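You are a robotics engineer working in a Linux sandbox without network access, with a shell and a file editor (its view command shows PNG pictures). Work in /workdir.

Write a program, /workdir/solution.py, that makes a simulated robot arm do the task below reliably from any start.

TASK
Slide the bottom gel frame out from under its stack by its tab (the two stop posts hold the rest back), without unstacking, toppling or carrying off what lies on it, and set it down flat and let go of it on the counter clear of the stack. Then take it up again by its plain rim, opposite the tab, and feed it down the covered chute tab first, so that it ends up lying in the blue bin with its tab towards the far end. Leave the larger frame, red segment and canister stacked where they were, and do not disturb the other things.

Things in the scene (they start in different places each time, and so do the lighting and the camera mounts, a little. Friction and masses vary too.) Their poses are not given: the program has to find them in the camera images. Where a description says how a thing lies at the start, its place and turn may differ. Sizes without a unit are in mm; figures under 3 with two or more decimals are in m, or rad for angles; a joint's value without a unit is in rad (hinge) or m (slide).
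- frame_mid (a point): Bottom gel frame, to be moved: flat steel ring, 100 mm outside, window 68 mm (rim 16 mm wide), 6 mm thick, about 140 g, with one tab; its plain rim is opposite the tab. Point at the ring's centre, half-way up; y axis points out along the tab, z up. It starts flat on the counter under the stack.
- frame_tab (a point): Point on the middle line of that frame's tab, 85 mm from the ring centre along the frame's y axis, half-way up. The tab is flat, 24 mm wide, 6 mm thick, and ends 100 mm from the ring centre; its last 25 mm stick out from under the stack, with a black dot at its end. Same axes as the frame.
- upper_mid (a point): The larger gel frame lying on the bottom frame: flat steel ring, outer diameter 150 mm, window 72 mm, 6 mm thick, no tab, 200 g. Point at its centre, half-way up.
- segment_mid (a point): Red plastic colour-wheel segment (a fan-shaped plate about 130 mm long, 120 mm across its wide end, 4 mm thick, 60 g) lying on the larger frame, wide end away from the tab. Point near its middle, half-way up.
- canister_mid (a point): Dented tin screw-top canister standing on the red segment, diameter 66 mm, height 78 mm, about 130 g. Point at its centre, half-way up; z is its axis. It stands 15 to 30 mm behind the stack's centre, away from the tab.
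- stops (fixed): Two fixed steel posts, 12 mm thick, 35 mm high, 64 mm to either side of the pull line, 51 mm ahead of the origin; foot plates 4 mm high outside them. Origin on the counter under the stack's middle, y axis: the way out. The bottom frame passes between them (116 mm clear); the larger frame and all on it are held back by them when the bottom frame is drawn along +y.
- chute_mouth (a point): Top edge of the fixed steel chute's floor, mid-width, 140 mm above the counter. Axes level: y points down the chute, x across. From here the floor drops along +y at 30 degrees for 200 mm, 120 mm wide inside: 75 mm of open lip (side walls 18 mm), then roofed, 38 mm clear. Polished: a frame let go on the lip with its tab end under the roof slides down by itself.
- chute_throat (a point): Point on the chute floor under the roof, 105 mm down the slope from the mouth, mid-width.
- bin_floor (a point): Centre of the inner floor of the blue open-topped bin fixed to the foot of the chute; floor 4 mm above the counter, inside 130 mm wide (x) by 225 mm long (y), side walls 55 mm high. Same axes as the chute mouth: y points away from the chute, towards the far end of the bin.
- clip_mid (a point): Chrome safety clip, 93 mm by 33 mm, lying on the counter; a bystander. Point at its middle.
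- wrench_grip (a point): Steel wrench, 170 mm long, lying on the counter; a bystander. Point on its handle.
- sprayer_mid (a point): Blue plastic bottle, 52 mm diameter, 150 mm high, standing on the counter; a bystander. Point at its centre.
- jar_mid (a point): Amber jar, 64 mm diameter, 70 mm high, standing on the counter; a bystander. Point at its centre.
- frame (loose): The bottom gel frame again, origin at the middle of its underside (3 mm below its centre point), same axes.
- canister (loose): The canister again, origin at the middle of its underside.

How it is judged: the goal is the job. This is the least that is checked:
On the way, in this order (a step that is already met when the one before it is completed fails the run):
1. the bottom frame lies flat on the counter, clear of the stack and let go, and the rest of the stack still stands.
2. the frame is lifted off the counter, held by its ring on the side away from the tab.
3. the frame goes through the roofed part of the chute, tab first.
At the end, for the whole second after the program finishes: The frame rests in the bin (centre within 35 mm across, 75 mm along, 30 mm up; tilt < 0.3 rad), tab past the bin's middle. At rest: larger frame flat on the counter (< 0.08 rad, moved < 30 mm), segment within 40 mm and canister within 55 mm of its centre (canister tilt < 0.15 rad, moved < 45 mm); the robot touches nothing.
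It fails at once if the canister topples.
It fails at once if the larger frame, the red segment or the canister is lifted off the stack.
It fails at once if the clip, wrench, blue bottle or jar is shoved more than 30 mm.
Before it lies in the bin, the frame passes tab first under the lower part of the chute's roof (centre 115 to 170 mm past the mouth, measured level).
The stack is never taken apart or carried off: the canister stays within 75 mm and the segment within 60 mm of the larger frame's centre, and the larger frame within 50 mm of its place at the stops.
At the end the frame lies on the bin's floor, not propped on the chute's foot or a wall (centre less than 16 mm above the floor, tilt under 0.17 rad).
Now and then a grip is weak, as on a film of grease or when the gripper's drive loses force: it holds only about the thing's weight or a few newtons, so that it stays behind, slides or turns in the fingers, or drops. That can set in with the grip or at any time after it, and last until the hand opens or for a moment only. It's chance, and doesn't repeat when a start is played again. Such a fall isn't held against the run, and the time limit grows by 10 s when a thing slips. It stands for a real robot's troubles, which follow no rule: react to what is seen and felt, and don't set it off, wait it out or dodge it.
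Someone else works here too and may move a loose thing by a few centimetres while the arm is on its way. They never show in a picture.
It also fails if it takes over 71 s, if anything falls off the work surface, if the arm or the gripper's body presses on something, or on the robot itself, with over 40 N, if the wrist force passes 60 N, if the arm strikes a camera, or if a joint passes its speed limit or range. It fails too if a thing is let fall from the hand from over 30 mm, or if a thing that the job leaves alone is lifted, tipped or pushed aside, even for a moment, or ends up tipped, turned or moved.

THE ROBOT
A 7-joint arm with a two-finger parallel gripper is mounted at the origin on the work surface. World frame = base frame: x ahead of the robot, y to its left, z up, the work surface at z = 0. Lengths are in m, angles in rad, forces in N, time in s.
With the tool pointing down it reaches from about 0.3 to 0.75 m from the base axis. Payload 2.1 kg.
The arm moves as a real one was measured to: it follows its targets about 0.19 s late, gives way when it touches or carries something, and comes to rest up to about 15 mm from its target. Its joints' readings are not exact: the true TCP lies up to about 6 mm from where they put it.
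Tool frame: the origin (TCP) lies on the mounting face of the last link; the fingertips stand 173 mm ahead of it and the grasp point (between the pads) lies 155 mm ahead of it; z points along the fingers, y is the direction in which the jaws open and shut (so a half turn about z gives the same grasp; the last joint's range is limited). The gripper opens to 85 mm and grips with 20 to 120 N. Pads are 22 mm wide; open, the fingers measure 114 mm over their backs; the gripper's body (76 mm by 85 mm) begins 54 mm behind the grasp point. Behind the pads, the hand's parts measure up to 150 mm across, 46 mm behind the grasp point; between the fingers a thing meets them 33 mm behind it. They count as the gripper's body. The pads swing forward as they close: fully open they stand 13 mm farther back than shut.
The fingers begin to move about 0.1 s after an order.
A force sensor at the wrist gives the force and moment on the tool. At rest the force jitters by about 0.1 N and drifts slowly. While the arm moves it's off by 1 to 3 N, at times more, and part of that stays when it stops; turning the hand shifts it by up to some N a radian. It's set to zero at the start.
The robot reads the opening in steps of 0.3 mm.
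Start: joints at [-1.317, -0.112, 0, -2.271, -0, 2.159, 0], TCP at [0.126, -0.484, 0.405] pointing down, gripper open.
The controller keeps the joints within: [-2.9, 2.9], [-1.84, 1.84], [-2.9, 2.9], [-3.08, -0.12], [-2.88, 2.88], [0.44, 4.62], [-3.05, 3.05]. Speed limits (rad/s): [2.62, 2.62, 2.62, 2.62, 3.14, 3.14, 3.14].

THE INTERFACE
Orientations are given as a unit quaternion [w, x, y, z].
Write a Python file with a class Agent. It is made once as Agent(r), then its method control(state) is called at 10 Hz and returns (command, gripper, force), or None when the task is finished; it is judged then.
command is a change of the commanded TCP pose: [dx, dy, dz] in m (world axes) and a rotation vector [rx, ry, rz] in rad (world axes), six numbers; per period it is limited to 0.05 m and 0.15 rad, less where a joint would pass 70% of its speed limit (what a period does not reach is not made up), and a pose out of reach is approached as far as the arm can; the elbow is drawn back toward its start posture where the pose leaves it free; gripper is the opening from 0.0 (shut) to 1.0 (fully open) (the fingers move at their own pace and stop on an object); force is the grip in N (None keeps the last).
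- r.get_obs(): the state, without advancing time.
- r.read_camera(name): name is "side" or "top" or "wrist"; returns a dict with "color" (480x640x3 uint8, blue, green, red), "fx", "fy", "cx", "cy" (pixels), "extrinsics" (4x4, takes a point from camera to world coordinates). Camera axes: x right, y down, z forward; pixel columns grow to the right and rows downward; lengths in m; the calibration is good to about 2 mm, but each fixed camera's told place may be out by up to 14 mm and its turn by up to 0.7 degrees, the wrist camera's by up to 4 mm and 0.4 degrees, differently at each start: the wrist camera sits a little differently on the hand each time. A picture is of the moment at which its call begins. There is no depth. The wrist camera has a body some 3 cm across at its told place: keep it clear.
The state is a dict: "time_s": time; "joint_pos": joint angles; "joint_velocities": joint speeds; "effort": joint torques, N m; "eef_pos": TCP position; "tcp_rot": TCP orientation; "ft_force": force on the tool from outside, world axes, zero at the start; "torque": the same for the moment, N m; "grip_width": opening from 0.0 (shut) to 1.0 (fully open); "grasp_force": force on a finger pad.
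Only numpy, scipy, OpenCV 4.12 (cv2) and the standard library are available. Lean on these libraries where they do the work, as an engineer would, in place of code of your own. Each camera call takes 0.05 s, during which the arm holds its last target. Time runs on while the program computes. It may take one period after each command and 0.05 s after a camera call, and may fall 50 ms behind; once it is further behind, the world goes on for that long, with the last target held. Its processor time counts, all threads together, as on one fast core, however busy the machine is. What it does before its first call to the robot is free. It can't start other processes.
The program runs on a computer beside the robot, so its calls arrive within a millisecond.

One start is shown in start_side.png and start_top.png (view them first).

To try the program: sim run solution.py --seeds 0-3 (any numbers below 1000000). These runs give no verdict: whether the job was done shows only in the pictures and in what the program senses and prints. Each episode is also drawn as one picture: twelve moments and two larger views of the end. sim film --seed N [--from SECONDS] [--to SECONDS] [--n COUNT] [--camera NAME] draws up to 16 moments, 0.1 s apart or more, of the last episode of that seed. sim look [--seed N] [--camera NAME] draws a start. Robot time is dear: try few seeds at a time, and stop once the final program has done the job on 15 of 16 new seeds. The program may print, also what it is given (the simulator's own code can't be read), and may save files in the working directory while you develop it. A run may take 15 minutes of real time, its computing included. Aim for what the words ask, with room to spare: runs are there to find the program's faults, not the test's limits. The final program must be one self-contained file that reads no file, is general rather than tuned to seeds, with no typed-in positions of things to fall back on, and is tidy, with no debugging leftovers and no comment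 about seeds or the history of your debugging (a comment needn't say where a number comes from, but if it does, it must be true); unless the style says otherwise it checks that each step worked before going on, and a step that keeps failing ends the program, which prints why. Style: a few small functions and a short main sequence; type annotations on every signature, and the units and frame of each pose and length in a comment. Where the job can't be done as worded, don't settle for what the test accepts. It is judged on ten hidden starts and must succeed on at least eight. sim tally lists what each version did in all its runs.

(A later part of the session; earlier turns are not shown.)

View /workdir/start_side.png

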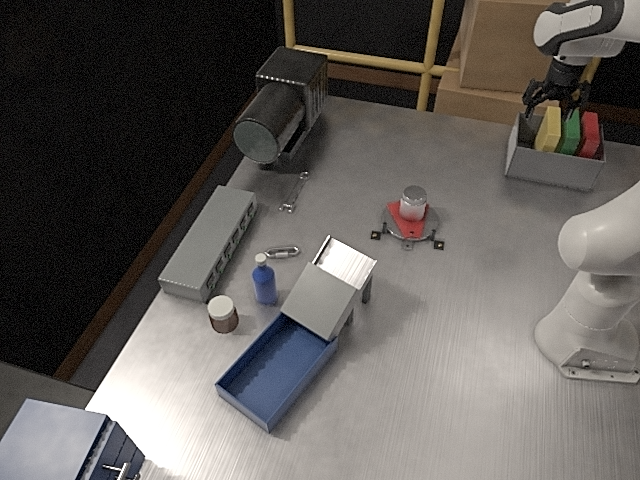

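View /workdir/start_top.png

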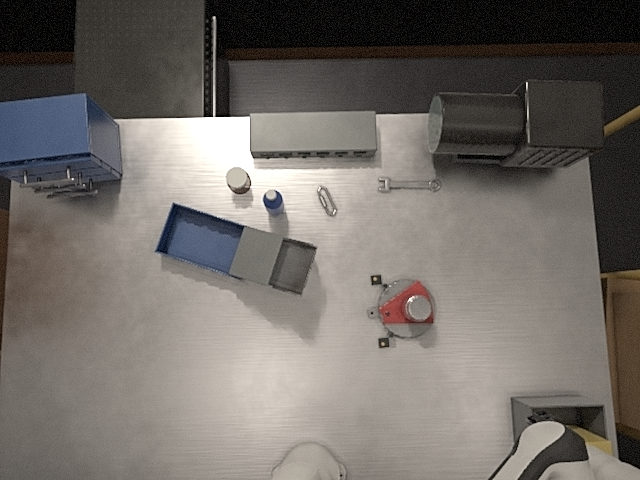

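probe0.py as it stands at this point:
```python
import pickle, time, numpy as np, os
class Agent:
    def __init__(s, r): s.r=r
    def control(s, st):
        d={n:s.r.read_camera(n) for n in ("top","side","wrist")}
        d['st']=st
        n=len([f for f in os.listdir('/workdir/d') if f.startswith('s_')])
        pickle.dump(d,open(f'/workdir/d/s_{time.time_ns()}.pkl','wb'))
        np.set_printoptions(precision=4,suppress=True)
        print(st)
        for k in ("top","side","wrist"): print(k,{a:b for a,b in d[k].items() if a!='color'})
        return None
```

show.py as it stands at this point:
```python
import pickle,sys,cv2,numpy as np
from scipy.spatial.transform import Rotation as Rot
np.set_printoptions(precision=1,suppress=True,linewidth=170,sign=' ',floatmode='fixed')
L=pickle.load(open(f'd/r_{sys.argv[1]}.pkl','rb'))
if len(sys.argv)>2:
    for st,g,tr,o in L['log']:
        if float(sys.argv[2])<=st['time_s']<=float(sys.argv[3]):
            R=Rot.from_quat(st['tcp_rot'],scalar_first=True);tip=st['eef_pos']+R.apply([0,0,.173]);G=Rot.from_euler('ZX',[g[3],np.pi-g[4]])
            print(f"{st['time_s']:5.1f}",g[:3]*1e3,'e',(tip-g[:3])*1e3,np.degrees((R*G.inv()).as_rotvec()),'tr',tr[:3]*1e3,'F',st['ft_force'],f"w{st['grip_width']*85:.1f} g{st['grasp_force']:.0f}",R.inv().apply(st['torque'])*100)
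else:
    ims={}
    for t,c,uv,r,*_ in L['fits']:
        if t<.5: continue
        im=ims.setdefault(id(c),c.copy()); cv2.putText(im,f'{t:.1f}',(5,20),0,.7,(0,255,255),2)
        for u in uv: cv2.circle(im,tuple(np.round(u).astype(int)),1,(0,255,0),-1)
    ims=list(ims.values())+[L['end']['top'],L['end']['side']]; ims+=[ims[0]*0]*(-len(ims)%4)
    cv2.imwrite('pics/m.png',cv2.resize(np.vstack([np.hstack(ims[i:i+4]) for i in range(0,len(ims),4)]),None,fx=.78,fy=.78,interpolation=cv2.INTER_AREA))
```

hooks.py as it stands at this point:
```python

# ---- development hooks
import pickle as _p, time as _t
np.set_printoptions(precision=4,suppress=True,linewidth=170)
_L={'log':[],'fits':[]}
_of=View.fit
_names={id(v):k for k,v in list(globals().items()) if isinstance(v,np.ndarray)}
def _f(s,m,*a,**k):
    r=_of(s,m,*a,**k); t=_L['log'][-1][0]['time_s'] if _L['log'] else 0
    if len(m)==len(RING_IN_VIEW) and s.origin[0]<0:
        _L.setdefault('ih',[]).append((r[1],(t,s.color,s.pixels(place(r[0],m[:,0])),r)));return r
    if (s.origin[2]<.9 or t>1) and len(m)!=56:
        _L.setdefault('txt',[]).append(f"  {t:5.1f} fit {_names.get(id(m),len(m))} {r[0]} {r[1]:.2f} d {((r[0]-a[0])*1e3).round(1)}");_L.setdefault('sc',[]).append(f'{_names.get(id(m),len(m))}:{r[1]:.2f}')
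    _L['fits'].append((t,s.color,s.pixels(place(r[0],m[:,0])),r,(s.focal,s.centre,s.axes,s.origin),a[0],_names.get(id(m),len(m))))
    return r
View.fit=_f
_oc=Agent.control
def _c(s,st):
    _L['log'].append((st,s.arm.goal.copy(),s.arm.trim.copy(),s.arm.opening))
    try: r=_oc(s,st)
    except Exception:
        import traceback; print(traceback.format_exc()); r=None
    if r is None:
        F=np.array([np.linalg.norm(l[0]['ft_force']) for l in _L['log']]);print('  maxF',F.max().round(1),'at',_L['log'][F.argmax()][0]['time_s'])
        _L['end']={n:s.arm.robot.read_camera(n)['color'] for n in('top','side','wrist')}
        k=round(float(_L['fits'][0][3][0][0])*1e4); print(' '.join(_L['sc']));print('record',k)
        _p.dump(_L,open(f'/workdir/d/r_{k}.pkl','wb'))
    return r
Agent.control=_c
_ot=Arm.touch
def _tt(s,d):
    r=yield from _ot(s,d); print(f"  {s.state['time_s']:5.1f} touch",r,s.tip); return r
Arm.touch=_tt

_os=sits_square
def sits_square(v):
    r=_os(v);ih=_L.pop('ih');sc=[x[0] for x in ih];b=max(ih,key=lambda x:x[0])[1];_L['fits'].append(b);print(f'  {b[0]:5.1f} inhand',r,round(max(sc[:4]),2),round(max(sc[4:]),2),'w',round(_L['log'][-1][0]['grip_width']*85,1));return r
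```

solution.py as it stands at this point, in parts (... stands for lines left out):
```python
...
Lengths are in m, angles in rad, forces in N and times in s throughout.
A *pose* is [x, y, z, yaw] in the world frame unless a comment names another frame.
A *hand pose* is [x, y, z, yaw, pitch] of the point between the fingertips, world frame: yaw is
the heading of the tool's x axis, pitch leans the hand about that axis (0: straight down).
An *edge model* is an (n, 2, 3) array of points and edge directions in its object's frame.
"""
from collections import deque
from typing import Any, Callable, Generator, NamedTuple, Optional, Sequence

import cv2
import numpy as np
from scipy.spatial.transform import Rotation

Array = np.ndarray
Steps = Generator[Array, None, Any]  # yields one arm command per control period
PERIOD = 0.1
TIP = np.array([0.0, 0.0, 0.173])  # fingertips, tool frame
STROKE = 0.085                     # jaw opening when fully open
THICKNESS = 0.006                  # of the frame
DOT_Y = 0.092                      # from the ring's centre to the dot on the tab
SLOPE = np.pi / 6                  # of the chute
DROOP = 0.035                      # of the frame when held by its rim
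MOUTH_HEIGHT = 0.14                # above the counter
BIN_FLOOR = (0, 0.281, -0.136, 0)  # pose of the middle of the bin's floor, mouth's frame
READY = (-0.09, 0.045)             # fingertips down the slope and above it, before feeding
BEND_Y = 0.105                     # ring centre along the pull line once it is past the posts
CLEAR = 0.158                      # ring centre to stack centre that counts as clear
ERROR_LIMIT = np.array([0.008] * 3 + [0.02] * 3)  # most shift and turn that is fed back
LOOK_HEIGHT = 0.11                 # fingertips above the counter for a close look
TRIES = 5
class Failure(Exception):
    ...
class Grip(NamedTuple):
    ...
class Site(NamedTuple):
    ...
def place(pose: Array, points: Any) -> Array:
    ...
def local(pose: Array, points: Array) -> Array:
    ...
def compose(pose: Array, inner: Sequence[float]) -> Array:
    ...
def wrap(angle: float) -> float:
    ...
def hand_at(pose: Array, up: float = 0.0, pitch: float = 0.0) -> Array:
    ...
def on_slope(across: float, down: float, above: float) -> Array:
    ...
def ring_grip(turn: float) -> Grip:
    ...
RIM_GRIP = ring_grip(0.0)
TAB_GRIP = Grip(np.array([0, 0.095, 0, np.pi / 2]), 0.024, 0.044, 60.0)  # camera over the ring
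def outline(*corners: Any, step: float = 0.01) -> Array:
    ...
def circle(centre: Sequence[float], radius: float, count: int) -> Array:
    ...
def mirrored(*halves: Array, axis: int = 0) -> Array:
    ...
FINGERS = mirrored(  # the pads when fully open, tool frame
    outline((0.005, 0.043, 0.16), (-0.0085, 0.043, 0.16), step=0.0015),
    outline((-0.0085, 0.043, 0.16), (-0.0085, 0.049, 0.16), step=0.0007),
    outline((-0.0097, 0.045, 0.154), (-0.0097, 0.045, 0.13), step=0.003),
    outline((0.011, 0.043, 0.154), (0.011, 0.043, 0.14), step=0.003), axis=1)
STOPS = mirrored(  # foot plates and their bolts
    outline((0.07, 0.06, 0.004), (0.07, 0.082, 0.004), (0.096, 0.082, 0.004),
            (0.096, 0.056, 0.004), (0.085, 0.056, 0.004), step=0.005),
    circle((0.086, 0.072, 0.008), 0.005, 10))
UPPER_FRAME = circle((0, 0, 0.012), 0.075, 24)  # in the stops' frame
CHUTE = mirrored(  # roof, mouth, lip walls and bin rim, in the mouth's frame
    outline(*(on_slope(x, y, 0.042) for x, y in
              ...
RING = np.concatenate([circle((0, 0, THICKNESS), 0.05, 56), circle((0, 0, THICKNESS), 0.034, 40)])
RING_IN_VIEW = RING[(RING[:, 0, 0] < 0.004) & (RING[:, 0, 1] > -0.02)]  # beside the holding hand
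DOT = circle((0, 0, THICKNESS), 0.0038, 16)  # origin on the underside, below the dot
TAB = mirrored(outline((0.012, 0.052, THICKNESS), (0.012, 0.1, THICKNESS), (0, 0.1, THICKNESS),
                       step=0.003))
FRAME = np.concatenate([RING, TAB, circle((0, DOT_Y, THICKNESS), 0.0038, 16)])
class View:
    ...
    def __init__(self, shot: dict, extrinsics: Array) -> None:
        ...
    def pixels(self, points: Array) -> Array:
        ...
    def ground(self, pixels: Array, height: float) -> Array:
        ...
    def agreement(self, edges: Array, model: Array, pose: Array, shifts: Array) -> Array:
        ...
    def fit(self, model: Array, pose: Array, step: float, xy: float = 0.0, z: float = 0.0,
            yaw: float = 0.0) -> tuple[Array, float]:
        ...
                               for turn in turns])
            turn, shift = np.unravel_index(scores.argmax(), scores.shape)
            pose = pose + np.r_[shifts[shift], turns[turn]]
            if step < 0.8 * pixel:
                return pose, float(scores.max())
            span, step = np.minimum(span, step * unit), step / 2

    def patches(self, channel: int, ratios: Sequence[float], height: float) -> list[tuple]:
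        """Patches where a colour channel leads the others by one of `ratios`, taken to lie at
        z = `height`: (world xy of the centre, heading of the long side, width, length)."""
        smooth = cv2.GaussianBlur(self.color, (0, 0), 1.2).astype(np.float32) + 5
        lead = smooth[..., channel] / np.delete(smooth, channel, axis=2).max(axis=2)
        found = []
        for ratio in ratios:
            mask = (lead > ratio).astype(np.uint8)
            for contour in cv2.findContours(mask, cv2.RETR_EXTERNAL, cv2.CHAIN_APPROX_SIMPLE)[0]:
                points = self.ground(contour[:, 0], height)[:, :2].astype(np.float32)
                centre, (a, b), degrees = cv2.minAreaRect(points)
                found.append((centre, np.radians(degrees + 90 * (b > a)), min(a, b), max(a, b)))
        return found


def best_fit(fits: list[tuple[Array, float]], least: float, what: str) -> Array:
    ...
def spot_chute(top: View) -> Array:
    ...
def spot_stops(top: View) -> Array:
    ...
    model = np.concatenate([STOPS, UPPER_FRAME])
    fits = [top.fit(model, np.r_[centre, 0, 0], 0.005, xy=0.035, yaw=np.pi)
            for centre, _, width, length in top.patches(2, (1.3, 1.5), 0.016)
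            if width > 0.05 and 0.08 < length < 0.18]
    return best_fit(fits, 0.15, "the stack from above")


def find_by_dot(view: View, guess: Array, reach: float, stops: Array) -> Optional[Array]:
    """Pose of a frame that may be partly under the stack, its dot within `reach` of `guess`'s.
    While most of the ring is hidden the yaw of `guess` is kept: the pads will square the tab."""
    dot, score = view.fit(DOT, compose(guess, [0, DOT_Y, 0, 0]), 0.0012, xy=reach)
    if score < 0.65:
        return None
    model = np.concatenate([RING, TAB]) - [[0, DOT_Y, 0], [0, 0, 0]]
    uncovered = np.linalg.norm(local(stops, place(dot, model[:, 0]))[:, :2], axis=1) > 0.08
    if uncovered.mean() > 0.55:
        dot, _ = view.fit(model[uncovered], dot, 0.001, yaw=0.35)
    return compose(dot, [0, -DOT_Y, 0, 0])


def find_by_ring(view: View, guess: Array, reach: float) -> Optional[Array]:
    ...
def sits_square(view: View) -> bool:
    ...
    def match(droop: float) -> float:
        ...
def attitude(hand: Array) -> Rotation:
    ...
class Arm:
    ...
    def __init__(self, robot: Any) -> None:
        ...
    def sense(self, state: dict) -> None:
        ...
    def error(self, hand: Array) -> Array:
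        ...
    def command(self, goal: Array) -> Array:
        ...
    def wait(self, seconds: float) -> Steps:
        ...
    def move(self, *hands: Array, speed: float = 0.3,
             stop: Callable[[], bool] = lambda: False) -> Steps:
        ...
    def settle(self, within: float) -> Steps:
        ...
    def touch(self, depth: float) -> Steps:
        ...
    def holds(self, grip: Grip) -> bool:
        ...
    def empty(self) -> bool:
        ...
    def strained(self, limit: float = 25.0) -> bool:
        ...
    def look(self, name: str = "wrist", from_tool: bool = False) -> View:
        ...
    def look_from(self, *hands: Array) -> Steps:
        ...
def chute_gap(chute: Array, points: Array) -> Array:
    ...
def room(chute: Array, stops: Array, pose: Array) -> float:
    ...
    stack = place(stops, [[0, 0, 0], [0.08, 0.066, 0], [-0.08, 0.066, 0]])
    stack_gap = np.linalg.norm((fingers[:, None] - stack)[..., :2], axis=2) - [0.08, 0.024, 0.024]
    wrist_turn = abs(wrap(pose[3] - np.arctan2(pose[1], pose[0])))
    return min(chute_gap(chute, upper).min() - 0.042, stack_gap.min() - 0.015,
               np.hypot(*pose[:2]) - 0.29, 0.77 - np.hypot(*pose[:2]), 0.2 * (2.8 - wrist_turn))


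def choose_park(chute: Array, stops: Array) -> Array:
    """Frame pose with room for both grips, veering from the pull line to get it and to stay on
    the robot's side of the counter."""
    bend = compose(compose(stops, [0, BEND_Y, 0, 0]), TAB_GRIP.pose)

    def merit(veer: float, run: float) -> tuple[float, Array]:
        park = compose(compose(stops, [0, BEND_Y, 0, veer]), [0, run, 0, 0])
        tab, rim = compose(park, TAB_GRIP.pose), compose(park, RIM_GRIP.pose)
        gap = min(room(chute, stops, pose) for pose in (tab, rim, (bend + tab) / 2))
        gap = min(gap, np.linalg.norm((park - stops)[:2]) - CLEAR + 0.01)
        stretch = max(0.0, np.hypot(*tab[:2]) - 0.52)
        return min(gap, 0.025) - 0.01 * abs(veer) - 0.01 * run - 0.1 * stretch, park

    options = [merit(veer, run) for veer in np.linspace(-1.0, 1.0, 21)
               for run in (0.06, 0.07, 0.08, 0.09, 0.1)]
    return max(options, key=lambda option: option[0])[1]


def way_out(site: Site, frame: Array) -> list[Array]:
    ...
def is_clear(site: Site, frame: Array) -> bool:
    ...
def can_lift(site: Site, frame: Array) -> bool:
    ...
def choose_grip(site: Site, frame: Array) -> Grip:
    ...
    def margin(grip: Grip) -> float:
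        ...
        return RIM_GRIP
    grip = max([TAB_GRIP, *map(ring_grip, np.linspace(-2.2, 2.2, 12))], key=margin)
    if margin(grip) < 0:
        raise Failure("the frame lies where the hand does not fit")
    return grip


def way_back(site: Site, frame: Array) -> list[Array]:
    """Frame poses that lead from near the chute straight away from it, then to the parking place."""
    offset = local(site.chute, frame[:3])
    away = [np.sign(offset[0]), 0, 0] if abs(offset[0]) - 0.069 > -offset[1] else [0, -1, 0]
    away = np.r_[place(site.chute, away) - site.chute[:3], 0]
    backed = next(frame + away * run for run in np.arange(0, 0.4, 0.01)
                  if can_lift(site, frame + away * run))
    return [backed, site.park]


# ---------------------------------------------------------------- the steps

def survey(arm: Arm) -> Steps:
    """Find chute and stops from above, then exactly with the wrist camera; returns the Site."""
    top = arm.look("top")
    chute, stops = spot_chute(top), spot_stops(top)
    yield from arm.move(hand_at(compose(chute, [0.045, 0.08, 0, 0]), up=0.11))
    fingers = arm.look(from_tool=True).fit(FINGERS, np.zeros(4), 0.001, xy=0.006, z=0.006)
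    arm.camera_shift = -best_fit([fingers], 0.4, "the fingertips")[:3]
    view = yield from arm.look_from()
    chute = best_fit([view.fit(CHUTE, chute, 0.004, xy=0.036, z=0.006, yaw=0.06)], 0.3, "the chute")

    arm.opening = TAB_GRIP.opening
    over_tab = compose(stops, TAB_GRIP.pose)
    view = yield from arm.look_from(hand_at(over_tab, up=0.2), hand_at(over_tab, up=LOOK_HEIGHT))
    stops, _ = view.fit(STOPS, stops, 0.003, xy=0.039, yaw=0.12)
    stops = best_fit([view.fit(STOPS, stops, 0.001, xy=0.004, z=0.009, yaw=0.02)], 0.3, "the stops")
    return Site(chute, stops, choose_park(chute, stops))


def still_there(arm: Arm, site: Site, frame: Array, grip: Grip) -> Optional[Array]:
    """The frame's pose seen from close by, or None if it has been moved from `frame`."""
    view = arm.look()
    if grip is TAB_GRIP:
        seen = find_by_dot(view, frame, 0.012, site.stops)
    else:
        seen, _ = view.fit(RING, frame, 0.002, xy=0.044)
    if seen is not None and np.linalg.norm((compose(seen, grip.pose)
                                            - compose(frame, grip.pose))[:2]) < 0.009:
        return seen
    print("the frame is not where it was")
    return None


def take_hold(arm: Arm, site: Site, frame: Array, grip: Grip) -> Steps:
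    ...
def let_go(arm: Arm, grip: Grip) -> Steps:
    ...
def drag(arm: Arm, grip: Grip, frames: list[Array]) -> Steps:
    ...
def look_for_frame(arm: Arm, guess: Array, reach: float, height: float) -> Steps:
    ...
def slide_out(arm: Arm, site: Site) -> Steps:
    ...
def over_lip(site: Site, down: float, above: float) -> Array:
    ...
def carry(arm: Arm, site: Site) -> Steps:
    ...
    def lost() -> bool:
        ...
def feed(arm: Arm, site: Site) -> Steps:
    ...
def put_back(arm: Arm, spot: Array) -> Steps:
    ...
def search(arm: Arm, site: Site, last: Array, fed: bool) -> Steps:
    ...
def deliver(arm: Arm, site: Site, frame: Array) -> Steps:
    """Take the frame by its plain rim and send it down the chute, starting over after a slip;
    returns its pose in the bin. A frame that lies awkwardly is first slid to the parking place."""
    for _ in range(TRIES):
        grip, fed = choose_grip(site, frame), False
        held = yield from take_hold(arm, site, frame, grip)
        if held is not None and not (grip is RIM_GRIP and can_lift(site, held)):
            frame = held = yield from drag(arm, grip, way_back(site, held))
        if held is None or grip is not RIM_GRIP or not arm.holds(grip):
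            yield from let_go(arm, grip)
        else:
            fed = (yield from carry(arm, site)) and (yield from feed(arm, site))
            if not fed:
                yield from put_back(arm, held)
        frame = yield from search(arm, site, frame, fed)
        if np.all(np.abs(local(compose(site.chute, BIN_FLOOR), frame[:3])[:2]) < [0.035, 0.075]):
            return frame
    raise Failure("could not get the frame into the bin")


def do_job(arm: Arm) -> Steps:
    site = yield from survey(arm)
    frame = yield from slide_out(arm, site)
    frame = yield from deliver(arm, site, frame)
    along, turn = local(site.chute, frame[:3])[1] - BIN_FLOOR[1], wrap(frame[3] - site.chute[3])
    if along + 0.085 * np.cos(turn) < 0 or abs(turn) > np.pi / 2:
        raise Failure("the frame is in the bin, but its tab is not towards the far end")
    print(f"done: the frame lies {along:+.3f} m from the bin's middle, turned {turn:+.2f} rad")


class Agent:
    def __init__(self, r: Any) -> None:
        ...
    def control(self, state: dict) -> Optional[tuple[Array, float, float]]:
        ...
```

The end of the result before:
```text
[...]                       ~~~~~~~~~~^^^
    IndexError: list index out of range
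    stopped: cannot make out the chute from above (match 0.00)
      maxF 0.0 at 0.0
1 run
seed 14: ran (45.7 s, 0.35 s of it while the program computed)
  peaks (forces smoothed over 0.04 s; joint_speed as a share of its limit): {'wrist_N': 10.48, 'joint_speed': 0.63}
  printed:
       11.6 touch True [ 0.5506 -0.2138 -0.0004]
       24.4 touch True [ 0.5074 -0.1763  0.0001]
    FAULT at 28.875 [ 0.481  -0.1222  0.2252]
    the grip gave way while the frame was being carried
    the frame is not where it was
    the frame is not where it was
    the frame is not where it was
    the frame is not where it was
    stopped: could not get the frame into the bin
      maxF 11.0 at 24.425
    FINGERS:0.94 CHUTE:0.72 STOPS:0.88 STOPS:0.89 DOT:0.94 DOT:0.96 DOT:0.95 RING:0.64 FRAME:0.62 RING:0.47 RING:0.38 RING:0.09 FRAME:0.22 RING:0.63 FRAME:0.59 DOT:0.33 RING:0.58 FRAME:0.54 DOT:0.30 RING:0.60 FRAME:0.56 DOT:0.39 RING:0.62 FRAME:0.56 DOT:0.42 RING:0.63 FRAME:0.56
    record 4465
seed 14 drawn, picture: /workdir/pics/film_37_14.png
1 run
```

```bash
cd /workdir; sim run probe0.py --seeds 13-13 >/dev/null; cat > t3.py <<'E'
import pickle,glob
from solution import *
d=pickle.load(open(sorted(glob.glob('d/s_*'))[-1],'rb'));v=View(d['top'],d['top']['extrinsics'])
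for p in v.patches(0,(1.06,1.12,1.2,1.3),.04):
    if p[3]>.08: print(np.round(p[0],3),np.round(p[1:],3))
sm=cv2.GaussianBlur(v.color,(0,0),1.2).astype(np.float32)+5;lead=sm[...,0]/sm[...,1:].max(2)
cv2.imwrite('pics/c.png',np.hstack([v.color,cv2.applyColorMap(np.clip((lead-.9)*400,0,255).astype(np.uint8),cv2.COLORMAP_JET)]))
E
python3 t3.py; python3 show.py 4465; python3 show.py 4333 42 72 | awk 'NR%6==0' | cut -c1-120
```

View /workdir/pics/c.png

View /workdir/pics/m.png

```text
[0.555 0.32 ] [1.313 0.112 0.13 ]
[0.918 0.676] [1.576 0.266 0.356]
[0.916 0.68 ] [1.648 0.231 0.333]
[0.919 0.689] [1.653 0.213 0.314]
[0.934 0.699] [1.739 0.175 0.312]
 42.6 [ 438.9   95.3  208.8] e [  2.7   0.6  14.5] [ 0.1  0.3 -0.3] tr [ 4.3  0.7  4.7] F [ 0.3  0.0 -0.5] w12.9 g61 [74
 43.2 [ 448.7  129.8  169.7] e [ -7.2 -18.9   9.8] [-0.2  0.3 -0.1] tr [ 4.7  2.6  0.4] F [ 0.4  0.7 -0.8] w18.0 g0 [64.
 43.8 [ 456.5  157.4  151.1] e [-1.7 -4.9  1.9] [-0.1  0.3 -0.1] tr [ 7.0  3.3 -1.1] F [-0.1 -0.1 -0.4] w0.0 g0 [66.3 -1
 44.4 [ 456.7  158.3  152.8] e [ 3.4 -1.1 -1.9] [-0.6 -0.2  0.1] tr [ 5.4  4.6 -0.2] F [ 0.1  0.1  0.2] w30.0 g0 [64.9 -
 45.0 [ 459.2  167.1  209.1] e [  4.8   5.4 -27.4] [-0.1 -1.0 -0.3] tr [ 0.4  3.3  4.7] F [-0.3  0.5 -0.3] w30.0 g0 [68.
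 45.6 [ 458.7  165.1  244.4] e [ -1.3  -0.3 -17.5] [-0.0 -0.3 -0.0] tr [-2.0  2.0  4.2] F [ 0.4  0.2 -0.3] w57.8 g0 [65.
 46.2 [ 510.5  279.1  244.8] e [-30.2 -48.0  10.6] [-5.1  1.5 -0.0] tr [ 1.5  2.7  3.5] F [ 2.5  0.7  0.7] w85.1 g0 [41.
 46.8 [ 562.5  393.3  244.8] e [-13.6 -31.6  -1.3] [-3.6  1.5  0.4] tr [ 7.5  5.9  1.2] F [ 0.5  0.3  0.1] w85.1 g0 [18.
 47.4 [ 570.6  410.9  244.8] e [ 2.1  0.5 -2.4] [-0.2  0.5  0.1] tr [ 7.6  7.3  1.1] F [ 0.1 -0.3  0.1] w85.1 g0 [ 4.4 -
 48.1 [ 557.5  364.8  240.8] e [17.5 37.8 -4.0] [-0.2 -0.0 -0.7] tr [ 3.0  4.7  2.0] F [ 0.2  0.9 -1.4] w85.1 g0 [ 8.6 -
 48.7 [ 515.8  217.3  240.8] e [ 22.5  49.6   5.1] [-0.2  0.2 -0.4] tr [-6.6 -2.0  3.7] F [-0.2 -1.8  0.8] w85.1 g0 [ 1.
 49.3 [ 480.3   91.8  240.8] e [  7.2  31.2   1.4] [ 0.5  0.3 -0.3] tr [-9.0  0.1  3.1] F [-1.0 -0.4  1.1] w85.1 g0 [-4.
 49.9 [ 475.1   73.2  240.8] e [-3.0  1.3 -0.9] [ 0.6  0.1 -0.1] tr [-5.6 -1.6  2.0] F [ 0.3  0.0 -0.2] w85.1 g0 [-0.5 -
 50.6 [ 455.3   61.7  240.8] e [14.4  7.2 -0.9] [ 0.2  0.0 -5.3] tr [-3.5 -1.9  3.0] F [ 0.3  0.1  0.6] w40.1 g0 [ 3.3 -
 51.2 [ 444.2   55.3  121.1] e [-6.1 -0.5 57.0] [ 0.2 -0.9  0.1] tr [-5.3 -2.4  1.2] F [-1.0  0.5 -0.2] w40.1 g0 [ 0.5 -
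 51.8 [ 444.2   55.3   40.8] e [-4.1 -1.1  8.6] [-0.4  0.2  0.2] tr [ 2.3  0.2  0.2] F [ 0.2 -0.9 -0.3] w40.1 g0 [ 3.1 -
 52.5 [ 442.0   59.4   29.0] e [ 3.1 -3.5 12.2] [-0.1 -0.1  0.1] tr [ 3.8  0.7 -0.4] F [-0.1 -0.5 -0.4] w40.1 g0 [ 1.7 -
 53.1 [ 440.7   61.5   13.8] e [ 1.2 -0.7  5.6] [-0.0  0.1  0.4] tr [ 2.2  0.5 -1.9] F [ 0.4 -0.1  0.1] w40.1 g0 [ 2.2 -
 53.7 [ 440.7   61.5    1.2] e [-1.2 -0.5  0.3] [-0.0  0.1  0.3] tr [ 1.0  0.9 -3.2] F [-0.1  0.3  0.3] w40.1 g0 [ 2.1 -
 54.3 [ 440.7   61.5    1.1] e [-0.4 -0.2 -1.2] [ 0.1 -0.1  0.0] tr [ 2.0  1.4 -2.6] F [-1.9 -0.0  5.9] w40.1 g3 [-14.6 
 54.9 [ 440.7   61.5    2.3] e [ 1.6  0.4 -0.4] [ 0.3 -0.4 -0.1] tr [ 1.2  3.9 -1.9] F [ 0.7 -0.8  0.9] w12.9 g61 [-28.9
 55.5 [ 439.5   57.3    2.3] e [ 2.6  6.0 -0.4] [ 0.3 -0.4  0.0] tr [-0.5  1.8 -1.4] F [ 0.1  1.0  1.8] w12.9 g62 [21.8 
 56.1 [ 435.0   41.3    2.3] e [ 4.2  8.5 -0.5] [ 0.1 -0.1 -0.8] tr [-3.8 -3.7 -0.9] F [ 1.2  1.5  3.5] w12.9 g62 [41.1 
 56.7 [ 427.5   14.6    2.3] e [ 2.8 11.3 -0.5] [ 0.0  0.4 -0.1] tr [-4.9 -4.9 -0.3] F [ 0.9  2.7  3.0] w12.9 g62 [49.9 
 57.3 [418.8 -21.1   2.3] e [ 2.7 12.3 -0.5] [-0.1  0.2  0.3] tr [-4.9 -4.6  0.3] F [ 0.7  1.4  2.8] w12.9 g62 [38.8 13.
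 57.9 [417.5 -64.3   2.3] e [-1.8 12.5 -0.4] [-0.2  0.3  0.9] tr [-4.3 -3.6  0.9] F [ 0.4  0.9  0.3] w12.9 g61 [13.0  3.
 58.5 [ 416.1 -110.7    2.3] e [-2.6 15.4  1.9] [-0.1 -0.3  0.9] tr [-0.1 -2.7  1.0] F [ 0.4 -0.1 -1.0] w12.9 g61 [-5.0 
 59.1 [ 414.8 -156.8    2.3] e [-0.2 15.2 -0.2] [-0.3 -0.6  0.8] tr [ 2.0 -2.6 -0.7] F [ 0.8  0.8  0.0] w12.9 g61 [ 4.7 
 59.7 [ 413.5 -199.1    2.3] e [-0.4 13.8 -0.0] [-0.2 -0.2  0.7] tr [ 3.2 -3.1 -0.9] F [-0.5 -0.4 -0.8] w12.9 g61 [-4.9 
 60.3 [ 412.4 -234.7    2.3] e [-0.1 11.0 -0.1] [-0.1 -0.0  0.6] tr [ 3.7 -3.8 -0.8] F [ 0.7  0.9 -1.4] w12.9 g61 [-5.2 
 60.9 [ 411.7 -260.7    2.3] e [-0.1  7.2 -0.1] [-0.1  0.1  0.4] tr [ 4.1 -4.0 -0.7] F [-0.3 -0.2 -0.9] w12.9 g61 [-3.9 
 61.5 [ 411.2 -275.3    2.3] e [-0.1  3.2 -0.1] [-0.1  0.1  0.1] tr [ 4.5 -3.5 -0.6] F [ 0.3  0.3 -1.0] w12.9 g61 [-4.9 
 62.1 [ 411.1 -278.1    2.3] e [ 0.4  0.6 -0.2] [ 0.1 -0.0 -0.1] tr [ 4.3 -3.7 -0.4] F [-0.1  0.2 -0.5] w12.9 g61 [-2.1 
 62.7 [ 411.1 -278.1   35.6] e [  4.0  -1.6 -20.8] [ 0.5  0.0 -0.2] tr [ 3.0 -3.8  3.1] F [-0.3  0.9 -1.3] w12.9 g61 [-7
 63.4 [ 411.1 -278.1   55.2] e [ -1.0  -0.8 -17.2] [ 0.4  0.2  0.5] tr [-1.7 -0.8  5.1] F [ 0.0 -0.2 -1.9] w12.9 g61 [-6
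 64.0 [ 411.1 -278.1  160.0] e [  2.2  -1.1 -33.4] [ 0.2 -0.3  0.2] tr [-2.7  0.0  9.7] F [ 0.2 -0.7 -0.6] w12.9 g61 [-8
 64.6 [ 411.1 -278.1  224.7] e [-0.9  0.5 -8.9] [ 0.1 -0.2  0.1] tr [-2.0 -0.1  6.8] F [ 1.3  0.5 -0.7] w12.9 g61 [-6.8 
 65.2 [ 413.6 -245.4  224.7] e [  0.1 -25.7  -0.4] [ 1.8 -0.2 -0.0] tr [-1.3  0.1  6.8] F [-0.2 -1.4 -1.0] w12.9 g61 [-1
 65.8 [ 424.4 -104.0  224.7] e [ -0.1 -48.0   2.3] [ 4.0 -0.7  0.3] tr [-5.2  1.2  7.1] F [ 0.4 -0.4 -0.1] w12.9 g61 [19
 66.4 [ 435.9   48.0  224.7] e [-14.7 -44.6   3.5] [ 2.6 -1.4  0.3] tr [-3.1 -2.5  6.4] F [-0.1  0.0 -1.5] w12.9 g61 [55
 67.0 [ 439.8   98.3  224.7] e [-1.9 -4.0 -3.1] [ 0.5  0.3 -0.1] tr [ 5.3 -0.8  3.4] F [ 0.5  0.9 -1.4] w12.9 g61 [79.1 
 67.7 [ 438.5   93.8  200.6] e [  1.1   1.2  19.6] [-0.3  0.6 -0.4] tr [ 3.7  1.0  3.9] F [ 0.8  0.6 -0.5] w12.9 g61 [74
 68.3 [ 450.9  137.5  164.5] e [ -8.4 -17.3   8.5] [-0.2  0.3  0.0] tr [ 5.3  3.2  0.9] F [ 0.9 -0.1 -0.8] w12.9 g61 [74
 68.9 [ 456.5  157.4  151.1] e [-0.4 -3.0 -0.9] [-0.2  0.4 -0.1] tr [ 7.2  3.5  0.8] F [-0.3  0.1 -1.5] w12.9 g61 [77.5 
 69.5 [ 456.5  157.4  151.1] e [ 3.5 -0.6 -0.3] [-0.7 -0.2  0.2] tr [ 5.0  4.9  1.8] F [ 0.3  0.2 -1.1] w12.9 g61 [75.4 
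 70.1 [ 456.0  155.8  148.0] e [ 3.1  3.2  1.2] [-0.5 -0.3 -0.4] tr [ 1.3  4.0  2.8] F [-0.1  0.3 -1.0] w12.9 g61 [74.8 
 70.7 [ 455.1  152.5  141.6] e [ 1.8  2.5  0.1] [-0.2 -0.0 -0.2] tr [-1.5  2.1  4.5] F [ 0.4  0.1 -1.0] w12.9 g61 [75.5 
 71.3 [ 454.2  149.3  135.2] e [ 2.7  5.1  5.7] [ 0.2 -0.5  0.1] tr [-3.9 -0.7  4.4] F [ 0.9  3.0  3.2] w12.9 g61 [92.7 
 71.9 [ 457.4  160.8  157.8] e [ -1.9  -6.6 -15.3] [ 0.5 -0.4  0.1] tr [-4.8 -1.5  6.1] F [ 0.6  0.1 -1.1] w30.0 g0 [76.
```

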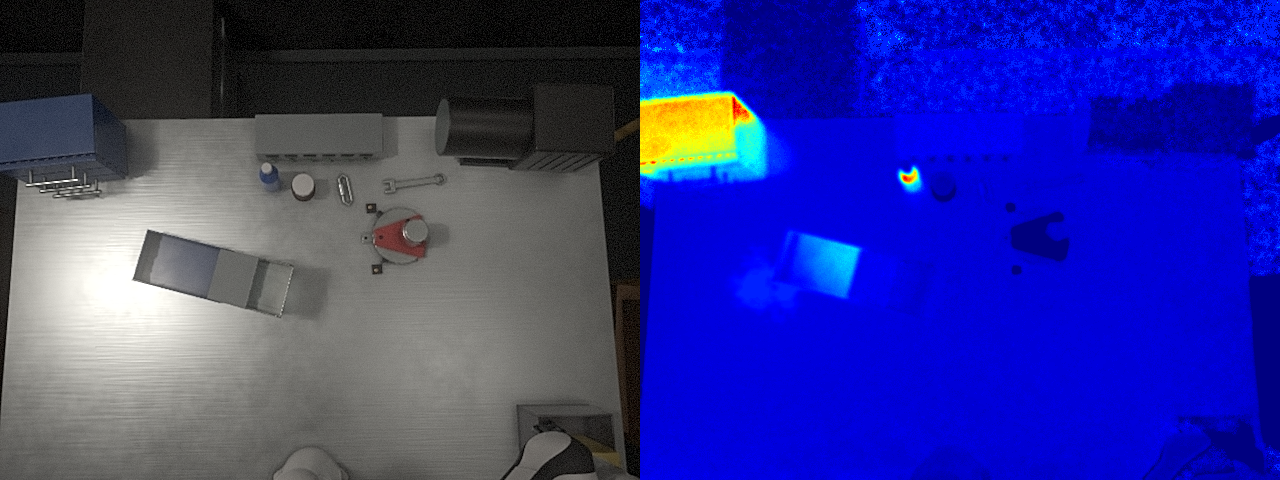

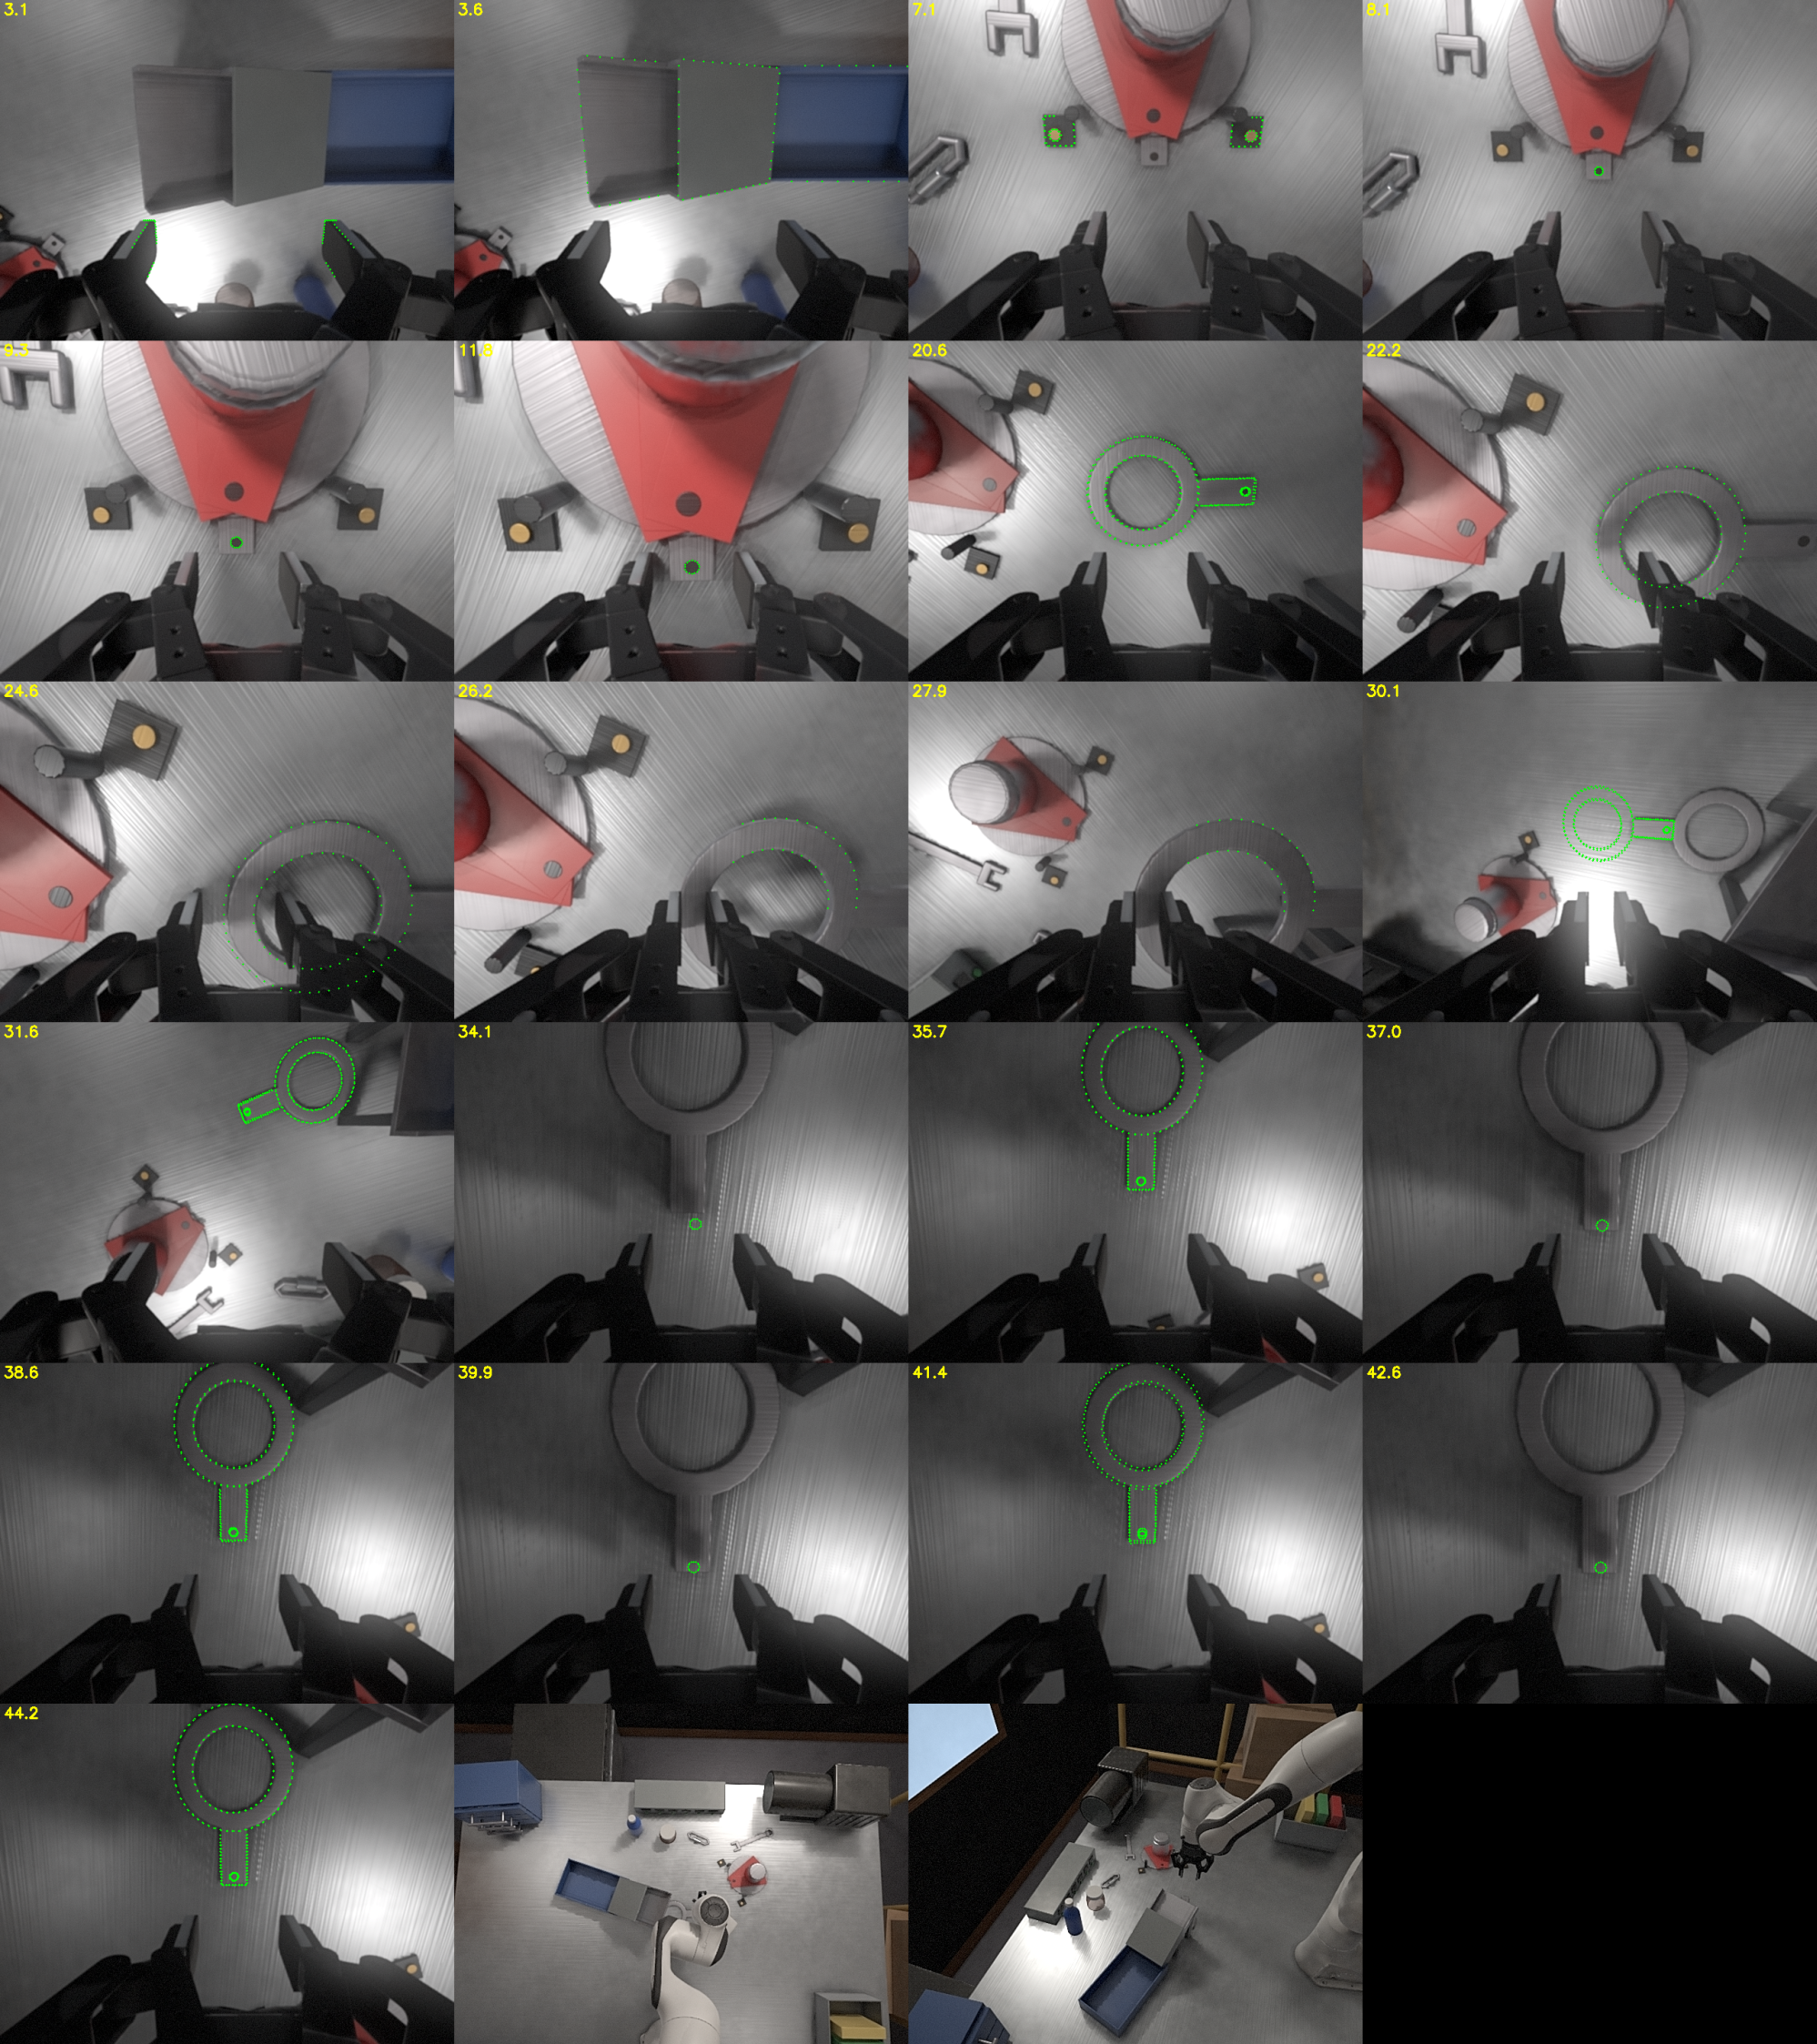

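```bash
cd /workdir; python3 - <<'E'
s=open('solution.py').read()
a=s.index('    def patches(');b=s.index('def find_by_dot(')
s=s[:a]+'''    def patches(self, channel: int, height: float) -> Iterator[tuple[Array, float, float, float]]:
        """Patches where one colour channel leads the others, strongest colour first, taken to lie
        at z = `height`: world xy of the centre, heading of the long side, width and length."""
        smooth = cv2.GaussianBlur(self.color, (0, 0), 1.2).astype(np.float32) + 5
        lead = smooth[..., channel] / np.delete(smooth, channel, axis=2).max(axis=2)
        for ratio in np.median(lead) * np.array([1.4, 1.25, 1.15, 1.08]):
            mask = (lead > ratio).astype(np.uint8)
            for contour in cv2.findContours(mask, cv2.RETR_EXTERNAL, cv2.CHAIN_APPROX_SIMPLE)[0]:
                if cv2.contourArea(contour) > 150:
                    points = self.ground(contour[:, 0], height)[:, :2].astype(np.float32)
                    centre, (a, b), degrees = cv2.minAreaRect(points)
                    if np.hypot(*centre) < 1.0:
                        yield np.array(centre), np.radians(degrees + 90 * (b > a)), *sorted((a, b))


def first_match(fits: Iterable[tuple[Array, float]], least: float, what: str) -> Array:
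    """The first of the poses that scores `least`; a failure if none does."""
    for pose, score in fits:
        if score >= least:
            return pose
    raise Failure(f"cannot make out {what}")


def spot_chute(views: list[View]) -> Array:
    """Rough pose of the mouth: the chute's model tried at both ends of bin-sized blue patches."""
    guesses = (compose(np.r_[centre, MOUTH_HEIGHT, heading + turn], [0, -0.295, 0, 0])
               for view in views for centre, heading, width, length in view.patches(0, 0.04)
               if 0.09 < width < 0.26 and 0.14 < length < 0.34 for turn in (-np.pi / 2, np.pi / 2))
    return first_match((view.fit(CHUTE, guess, 0.007, xy=0.07, yaw=0.25)
                        for guess in guesses for view in views), 0.52, "the chute")


def spot_stops(views: list[View]) -> Array:
    """Rough pose of the stops: their model tried round segment-sized red patches."""
    model = np.concatenate([STOPS, UPPER_FRAME])
    guesses = (np.r_[centre, 0, 0] for view in views
               for centre, _, width, length in view.patches(2, 0.016)
               if width > 0.045 and 0.07 < length < 0.18)
    return first_match((view.fit(model, guess, 0.005, xy=0.045, yaw=np.pi)
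                        for guess in guesses for view in views), 0.42, "the stack")


'''+s[b:]
s=s.replace("Generator, NamedTuple","Generator, Iterable, Iterator, NamedTuple").replace("best_fit(","first_match(")
s=s.replace('''    top = arm.look("top")
    chute, stops = spot_chute(top), spot_stops(top)
''','''    views = [arm.look("top"), arm.look("side")]
    chute, stops = spot_chute(views), spot_stops(views)
''').replace("Find chute and stops from above, then exactly with the wrist camera; returns the Site.","Find chute and stops with the fixed cameras, then exactly from close by; returns the Site.")
s=s.replace('''    if grip is TAB_GRIP:
        seen = find_by_dot(view, frame, 0.012, site.stops)
''','''    if np.linalg.norm((frame - site.stops)[:2]) < 0.115:  # much of the ring is covered
        seen = find_by_dot(view, frame, 0.012, site.stops)
''')
a=s.index('def room(');b=s.index('def choose_park(')
s=s[:a]+'''def stack_gap(stops: Array, points: Array) -> Array:
    """Level distance of world points (n, 3) from the stack and the stops."""
    offset = local(stops, points)[:, None, :2] - [[0, 0], [0.08, 0.066], [-0.08, 0.066]]
    return (np.linalg.norm(offset, axis=2) - [0.08, 0.024, 0.024]).min(axis=1)


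def room(chute: Array, stops: Array, pose: Array) -> float:
    """Least margin, to obstacles and to the arm's limits, of an upright hand whose fingertips
    are on the counter at `pose`."""
    upper = place(pose, [[0, 0.035, 0], [0, -0.035, 0], [-0.05, 0, 0]])  # discs of 42 mm radius
    fingers = place(pose, [[0, 0.02, 0], [0, -0.02, 0]])                 # discs of 15 mm radius
    wrist_turn = abs(wrap(pose[3] - np.arctan2(pose[1], pose[0])))
    return min(chute_gap(chute, upper).min() - 0.042, stack_gap(stops, fingers).min() - 0.015,
               np.hypot(*pose[:2]) - 0.29, 0.77 - np.hypot(*pose[:2]), 0.2 * (2.8 - wrist_turn))


'''+s[b:]
a=s.index('def way_back(');b=s.index('# ---------------------------------------------------------------- the steps')
s=s[:a]+'''def nearest_free(site: Site, frame: Array, grip: Grip) -> Array:
    """Frame pose near `frame`, rather towards the robot than away, that it can be slid to with
    `grip` and then lifted from by its plain rim."""
    steps = np.arange(-0.21, 0.211, 0.015)
    moves = np.stack(np.meshgrid(steps, steps, [0], [-0.5, 0, 0.5]), -1).reshape(-1, 4)
    outward = np.maximum(np.hypot(*(frame + moves)[:, :2].T) - np.hypot(*frame[:2]), 0)
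    for pose in frame + moves[np.argsort(np.abs(moves) @ [1, 1, 0, 0.1] + 2 * outward)]:
        points = place(pose, FRAME[:, 0])
        if (chute_gap(site.chute, points).min() > 0.03 and stack_gap(site.stops, points).min() > 0.01
                and min(room(site.chute, site.stops, compose(pose, g.pose))
                        for g in (grip, RIM_GRIP)) > 0.012):
            return pose
    return site.park


'''+s[b:]
s=s.replace("way_back(site, held))","[nearest_free(site, held, grip)])").replace("is first slid to the parking place.","is first slid into the open.")
s=s.replace('''    if along + 0.085 * np.cos(turn) < 0 or abs(turn) > np.pi / 2:
        raise Failure("the frame is in the bin, but its tab is not towards the far end")''','''    if along < -0.055 or abs(turn) > 0.8:
        raise Failure("the frame is in the bin, but on the chute's foot or the wrong way round")''')
open('solution.py','w').write(s)
h=open('hooks.py').read()
h=h.replace("k=round(float(_L['fits'][0][3][0][0])*1e4); print(' '.join(_L['sc']))","k=int(_t.time()*10)%100000; print(' '.join(_L.get('sc',[])))")
open('hooks.py','w').write(h)
E
cat > t4.py <<'E'
import pickle,glob,time
from solution import *
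np.set_printoptions(precision=3,suppress=True,linewidth=190);cv2.setNumThreads(1)
of=View.fit;S=[]
def f(s,m,*a,**k):
    r=of(s,m,*a,**k);S.append(round(r[1],2));return r
View.fit=f
for fn in sorted(glob.glob('d/s_*')):
    d=pickle.load(open(fn,'rb'));V=[View(d[n],d[n]['extrinsics']) for n in('top','side')]
    for vs in (V,V[:1],V[1:]):
        o=[];t=time.process_time()
        for fun in (spot_chute,spot_stops):
            S.clear()
            try:o+=[fun(vs),S[:]]
            except Failure: o+=['FAIL',S[:]]
        print(*o,round(time.process_time()-t,2))
    print()
E
OPENBLAS_NUM_THREADS=1 python3 t4.py
```

```text
[ 0.572 -0.038  0.14  -0.209] [0.78] [ 0.469 -0.316  0.    -0.344] [0.59] 0.23
[ 0.572 -0.038  0.14  -0.209] [0.78] [ 0.469 -0.316  0.    -0.344] [0.59] 0.24
[ 0.558 -0.027  0.14  -0.2  ] [0.64] [ 0.457 -0.299  0.    -0.331] [0.49] 0.24

[ 0.466  0.027  0.14  -0.368] [0.83] [ 0.393 -0.279  0.     0.086] [0.6] 0.25
[ 0.466  0.027  0.14  -0.368] [0.83] [ 0.393 -0.279  0.     0.086] [0.6] 0.26
[ 0.468  0.033  0.14  -0.363] [0.8] [ 0.393 -0.274  0.     0.086] [0.5] 0.25

[ 0.493  0.02   0.14  -0.15 ] [0.85] [ 0.516 -0.412  0.    -0.356] [0.59] 0.25
[ 0.493  0.02   0.14  -0.15 ] [0.85] [ 0.516 -0.412  0.    -0.356] [0.59] 0.24
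[ 0.494  0.034  0.14  -0.157] [0.82] [ 0.521 -0.39   0.    -0.369] [0.45] 0.26

[ 0.6    0.019  0.14  -0.063] [0.79] [ 0.571 -0.358  0.     0.307] [0.6] 0.25
[ 0.6    0.019  0.14  -0.063] [0.79] [ 0.571 -0.358  0.     0.307] [0.6] 0.22
[ 0.603  0.002  0.14  -0.068] [0.68] FAIL [0.4, 0.4, 0.4, 0.25, 0.4] 0.88

[ 0.495  0.08   0.14  -0.451] [0.81] [ 0.551 -0.251  0.    -0.123] [0.64] 0.22
[ 0.495  0.08   0.14  -0.451] [0.81] [ 0.551 -0.251  0.    -0.123] [0.64] 0.24
[ 0.5    0.084  0.14  -0.442] [0.75] [ 0.562 -0.243  0.    -0.11 ] [0.55] 0.25

[ 0.514  0.042  0.14  -0.266] [0.81] [ 0.458 -0.283  0.     0.012] [0.6] 0.24
[ 0.514  0.042  0.14  -0.266] [0.81] [ 0.458 -0.283  0.     0.012] [0.6] 0.24
[ 0.514  0.055  0.14  -0.299] [0.68] [ 0.46  -0.271  0.    -0.012] [0.51] 0.24

[ 0.404  0.18   0.14  -0.474] [0.78] [ 0.54  -0.302  0.    -0.147] [0.55] 0.25
[ 0.404  0.18   0.14  -0.474] [0.78] [ 0.54  -0.302  0.    -0.147] [0.55] 0.24
[ 0.405  0.181  0.14  -0.46 ] [0.64] [ 0.546 -0.296  0.    -0.135] [0.51] 0.25

[ 0.403  0.142  0.14  -0.484] [0.77] [ 0.434 -0.292  0.    -0.147] [0.58] 0.25
[ 0.403  0.142  0.14  -0.484] [0.77] [ 0.434 -0.292  0.    -0.147] [0.58] 0.26
[ 0.408  0.152  0.14  -0.476] [0.78] [ 0.437 -0.28   0.    -0.16 ] [0.54] 0.24

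[ 0.493  0.097  0.14  -0.373] [0.83] [ 0.494 -0.355  0.     0.086] [0.62] 0.22
[ 0.493  0.097  0.14  -0.373] [0.83] [ 0.494 -0.355  0.     0.086] [0.62] 0.25
[ 0.485  0.084  0.14  -0.374] [0.81] [ 0.485 -0.368  0.     0.086] [0.48] 0.25

[ 0.532  0.056  0.14  -0.064] [0.77] [ 0.517 -0.419  0.     0.073] [0.62] 0.24
[ 0.532  0.056  0.14  -0.064] [0.77] [ 0.517 -0.419  0.     0.073] [0.62] 0.24
[ 0.516  0.074  0.14  -0.043] [0.62] FAIL [0.37, 0.37, 0.37, 0.37] 0.71

[ 0.563  0.101  0.14  -0.07 ] [0.74] [ 0.571 -0.381  0.    -0.11 ] [0.64] 0.23
[ 0.563  0.101  0.14  -0.07 ] [0.74] [ 0.571 -0.381  0.    -0.11 ] [0.64] 0.24
[ 0.559  0.12   0.14  -0.063] [0.67] [ 0.571 -0.357  0.    -0.122] [0.5] 0.24

[ 0.433  0.153  0.14  -0.276] [0.76] [ 0.359 -0.413  0.    -0.27 ] [0.58] 0.24
[ 0.433  0.153  0.14  -0.276] [0.76] [ 0.359 -0.413  0.    -0.27 ] [0.58] 0.24
[ 0.461  0.149  0.14  -0.269] [0.74] [ 0.39  -0.417  0.    -0.27 ] [0.47] 0.26

[ 0.475  0.06   0.14  -0.257] [0.84] [ 0.622 -0.236  0.     0.062] [0.59] 0.23
[ 0.475  0.06   0.14  -0.257] [0.84] [ 0.622 -0.236  0.     0.062] [0.59] 0.24
[ 0.454  0.049  0.14  -0.258] [0.79] [ 0.603 -0.245  0.     0.073] [0.49] 0.27
```

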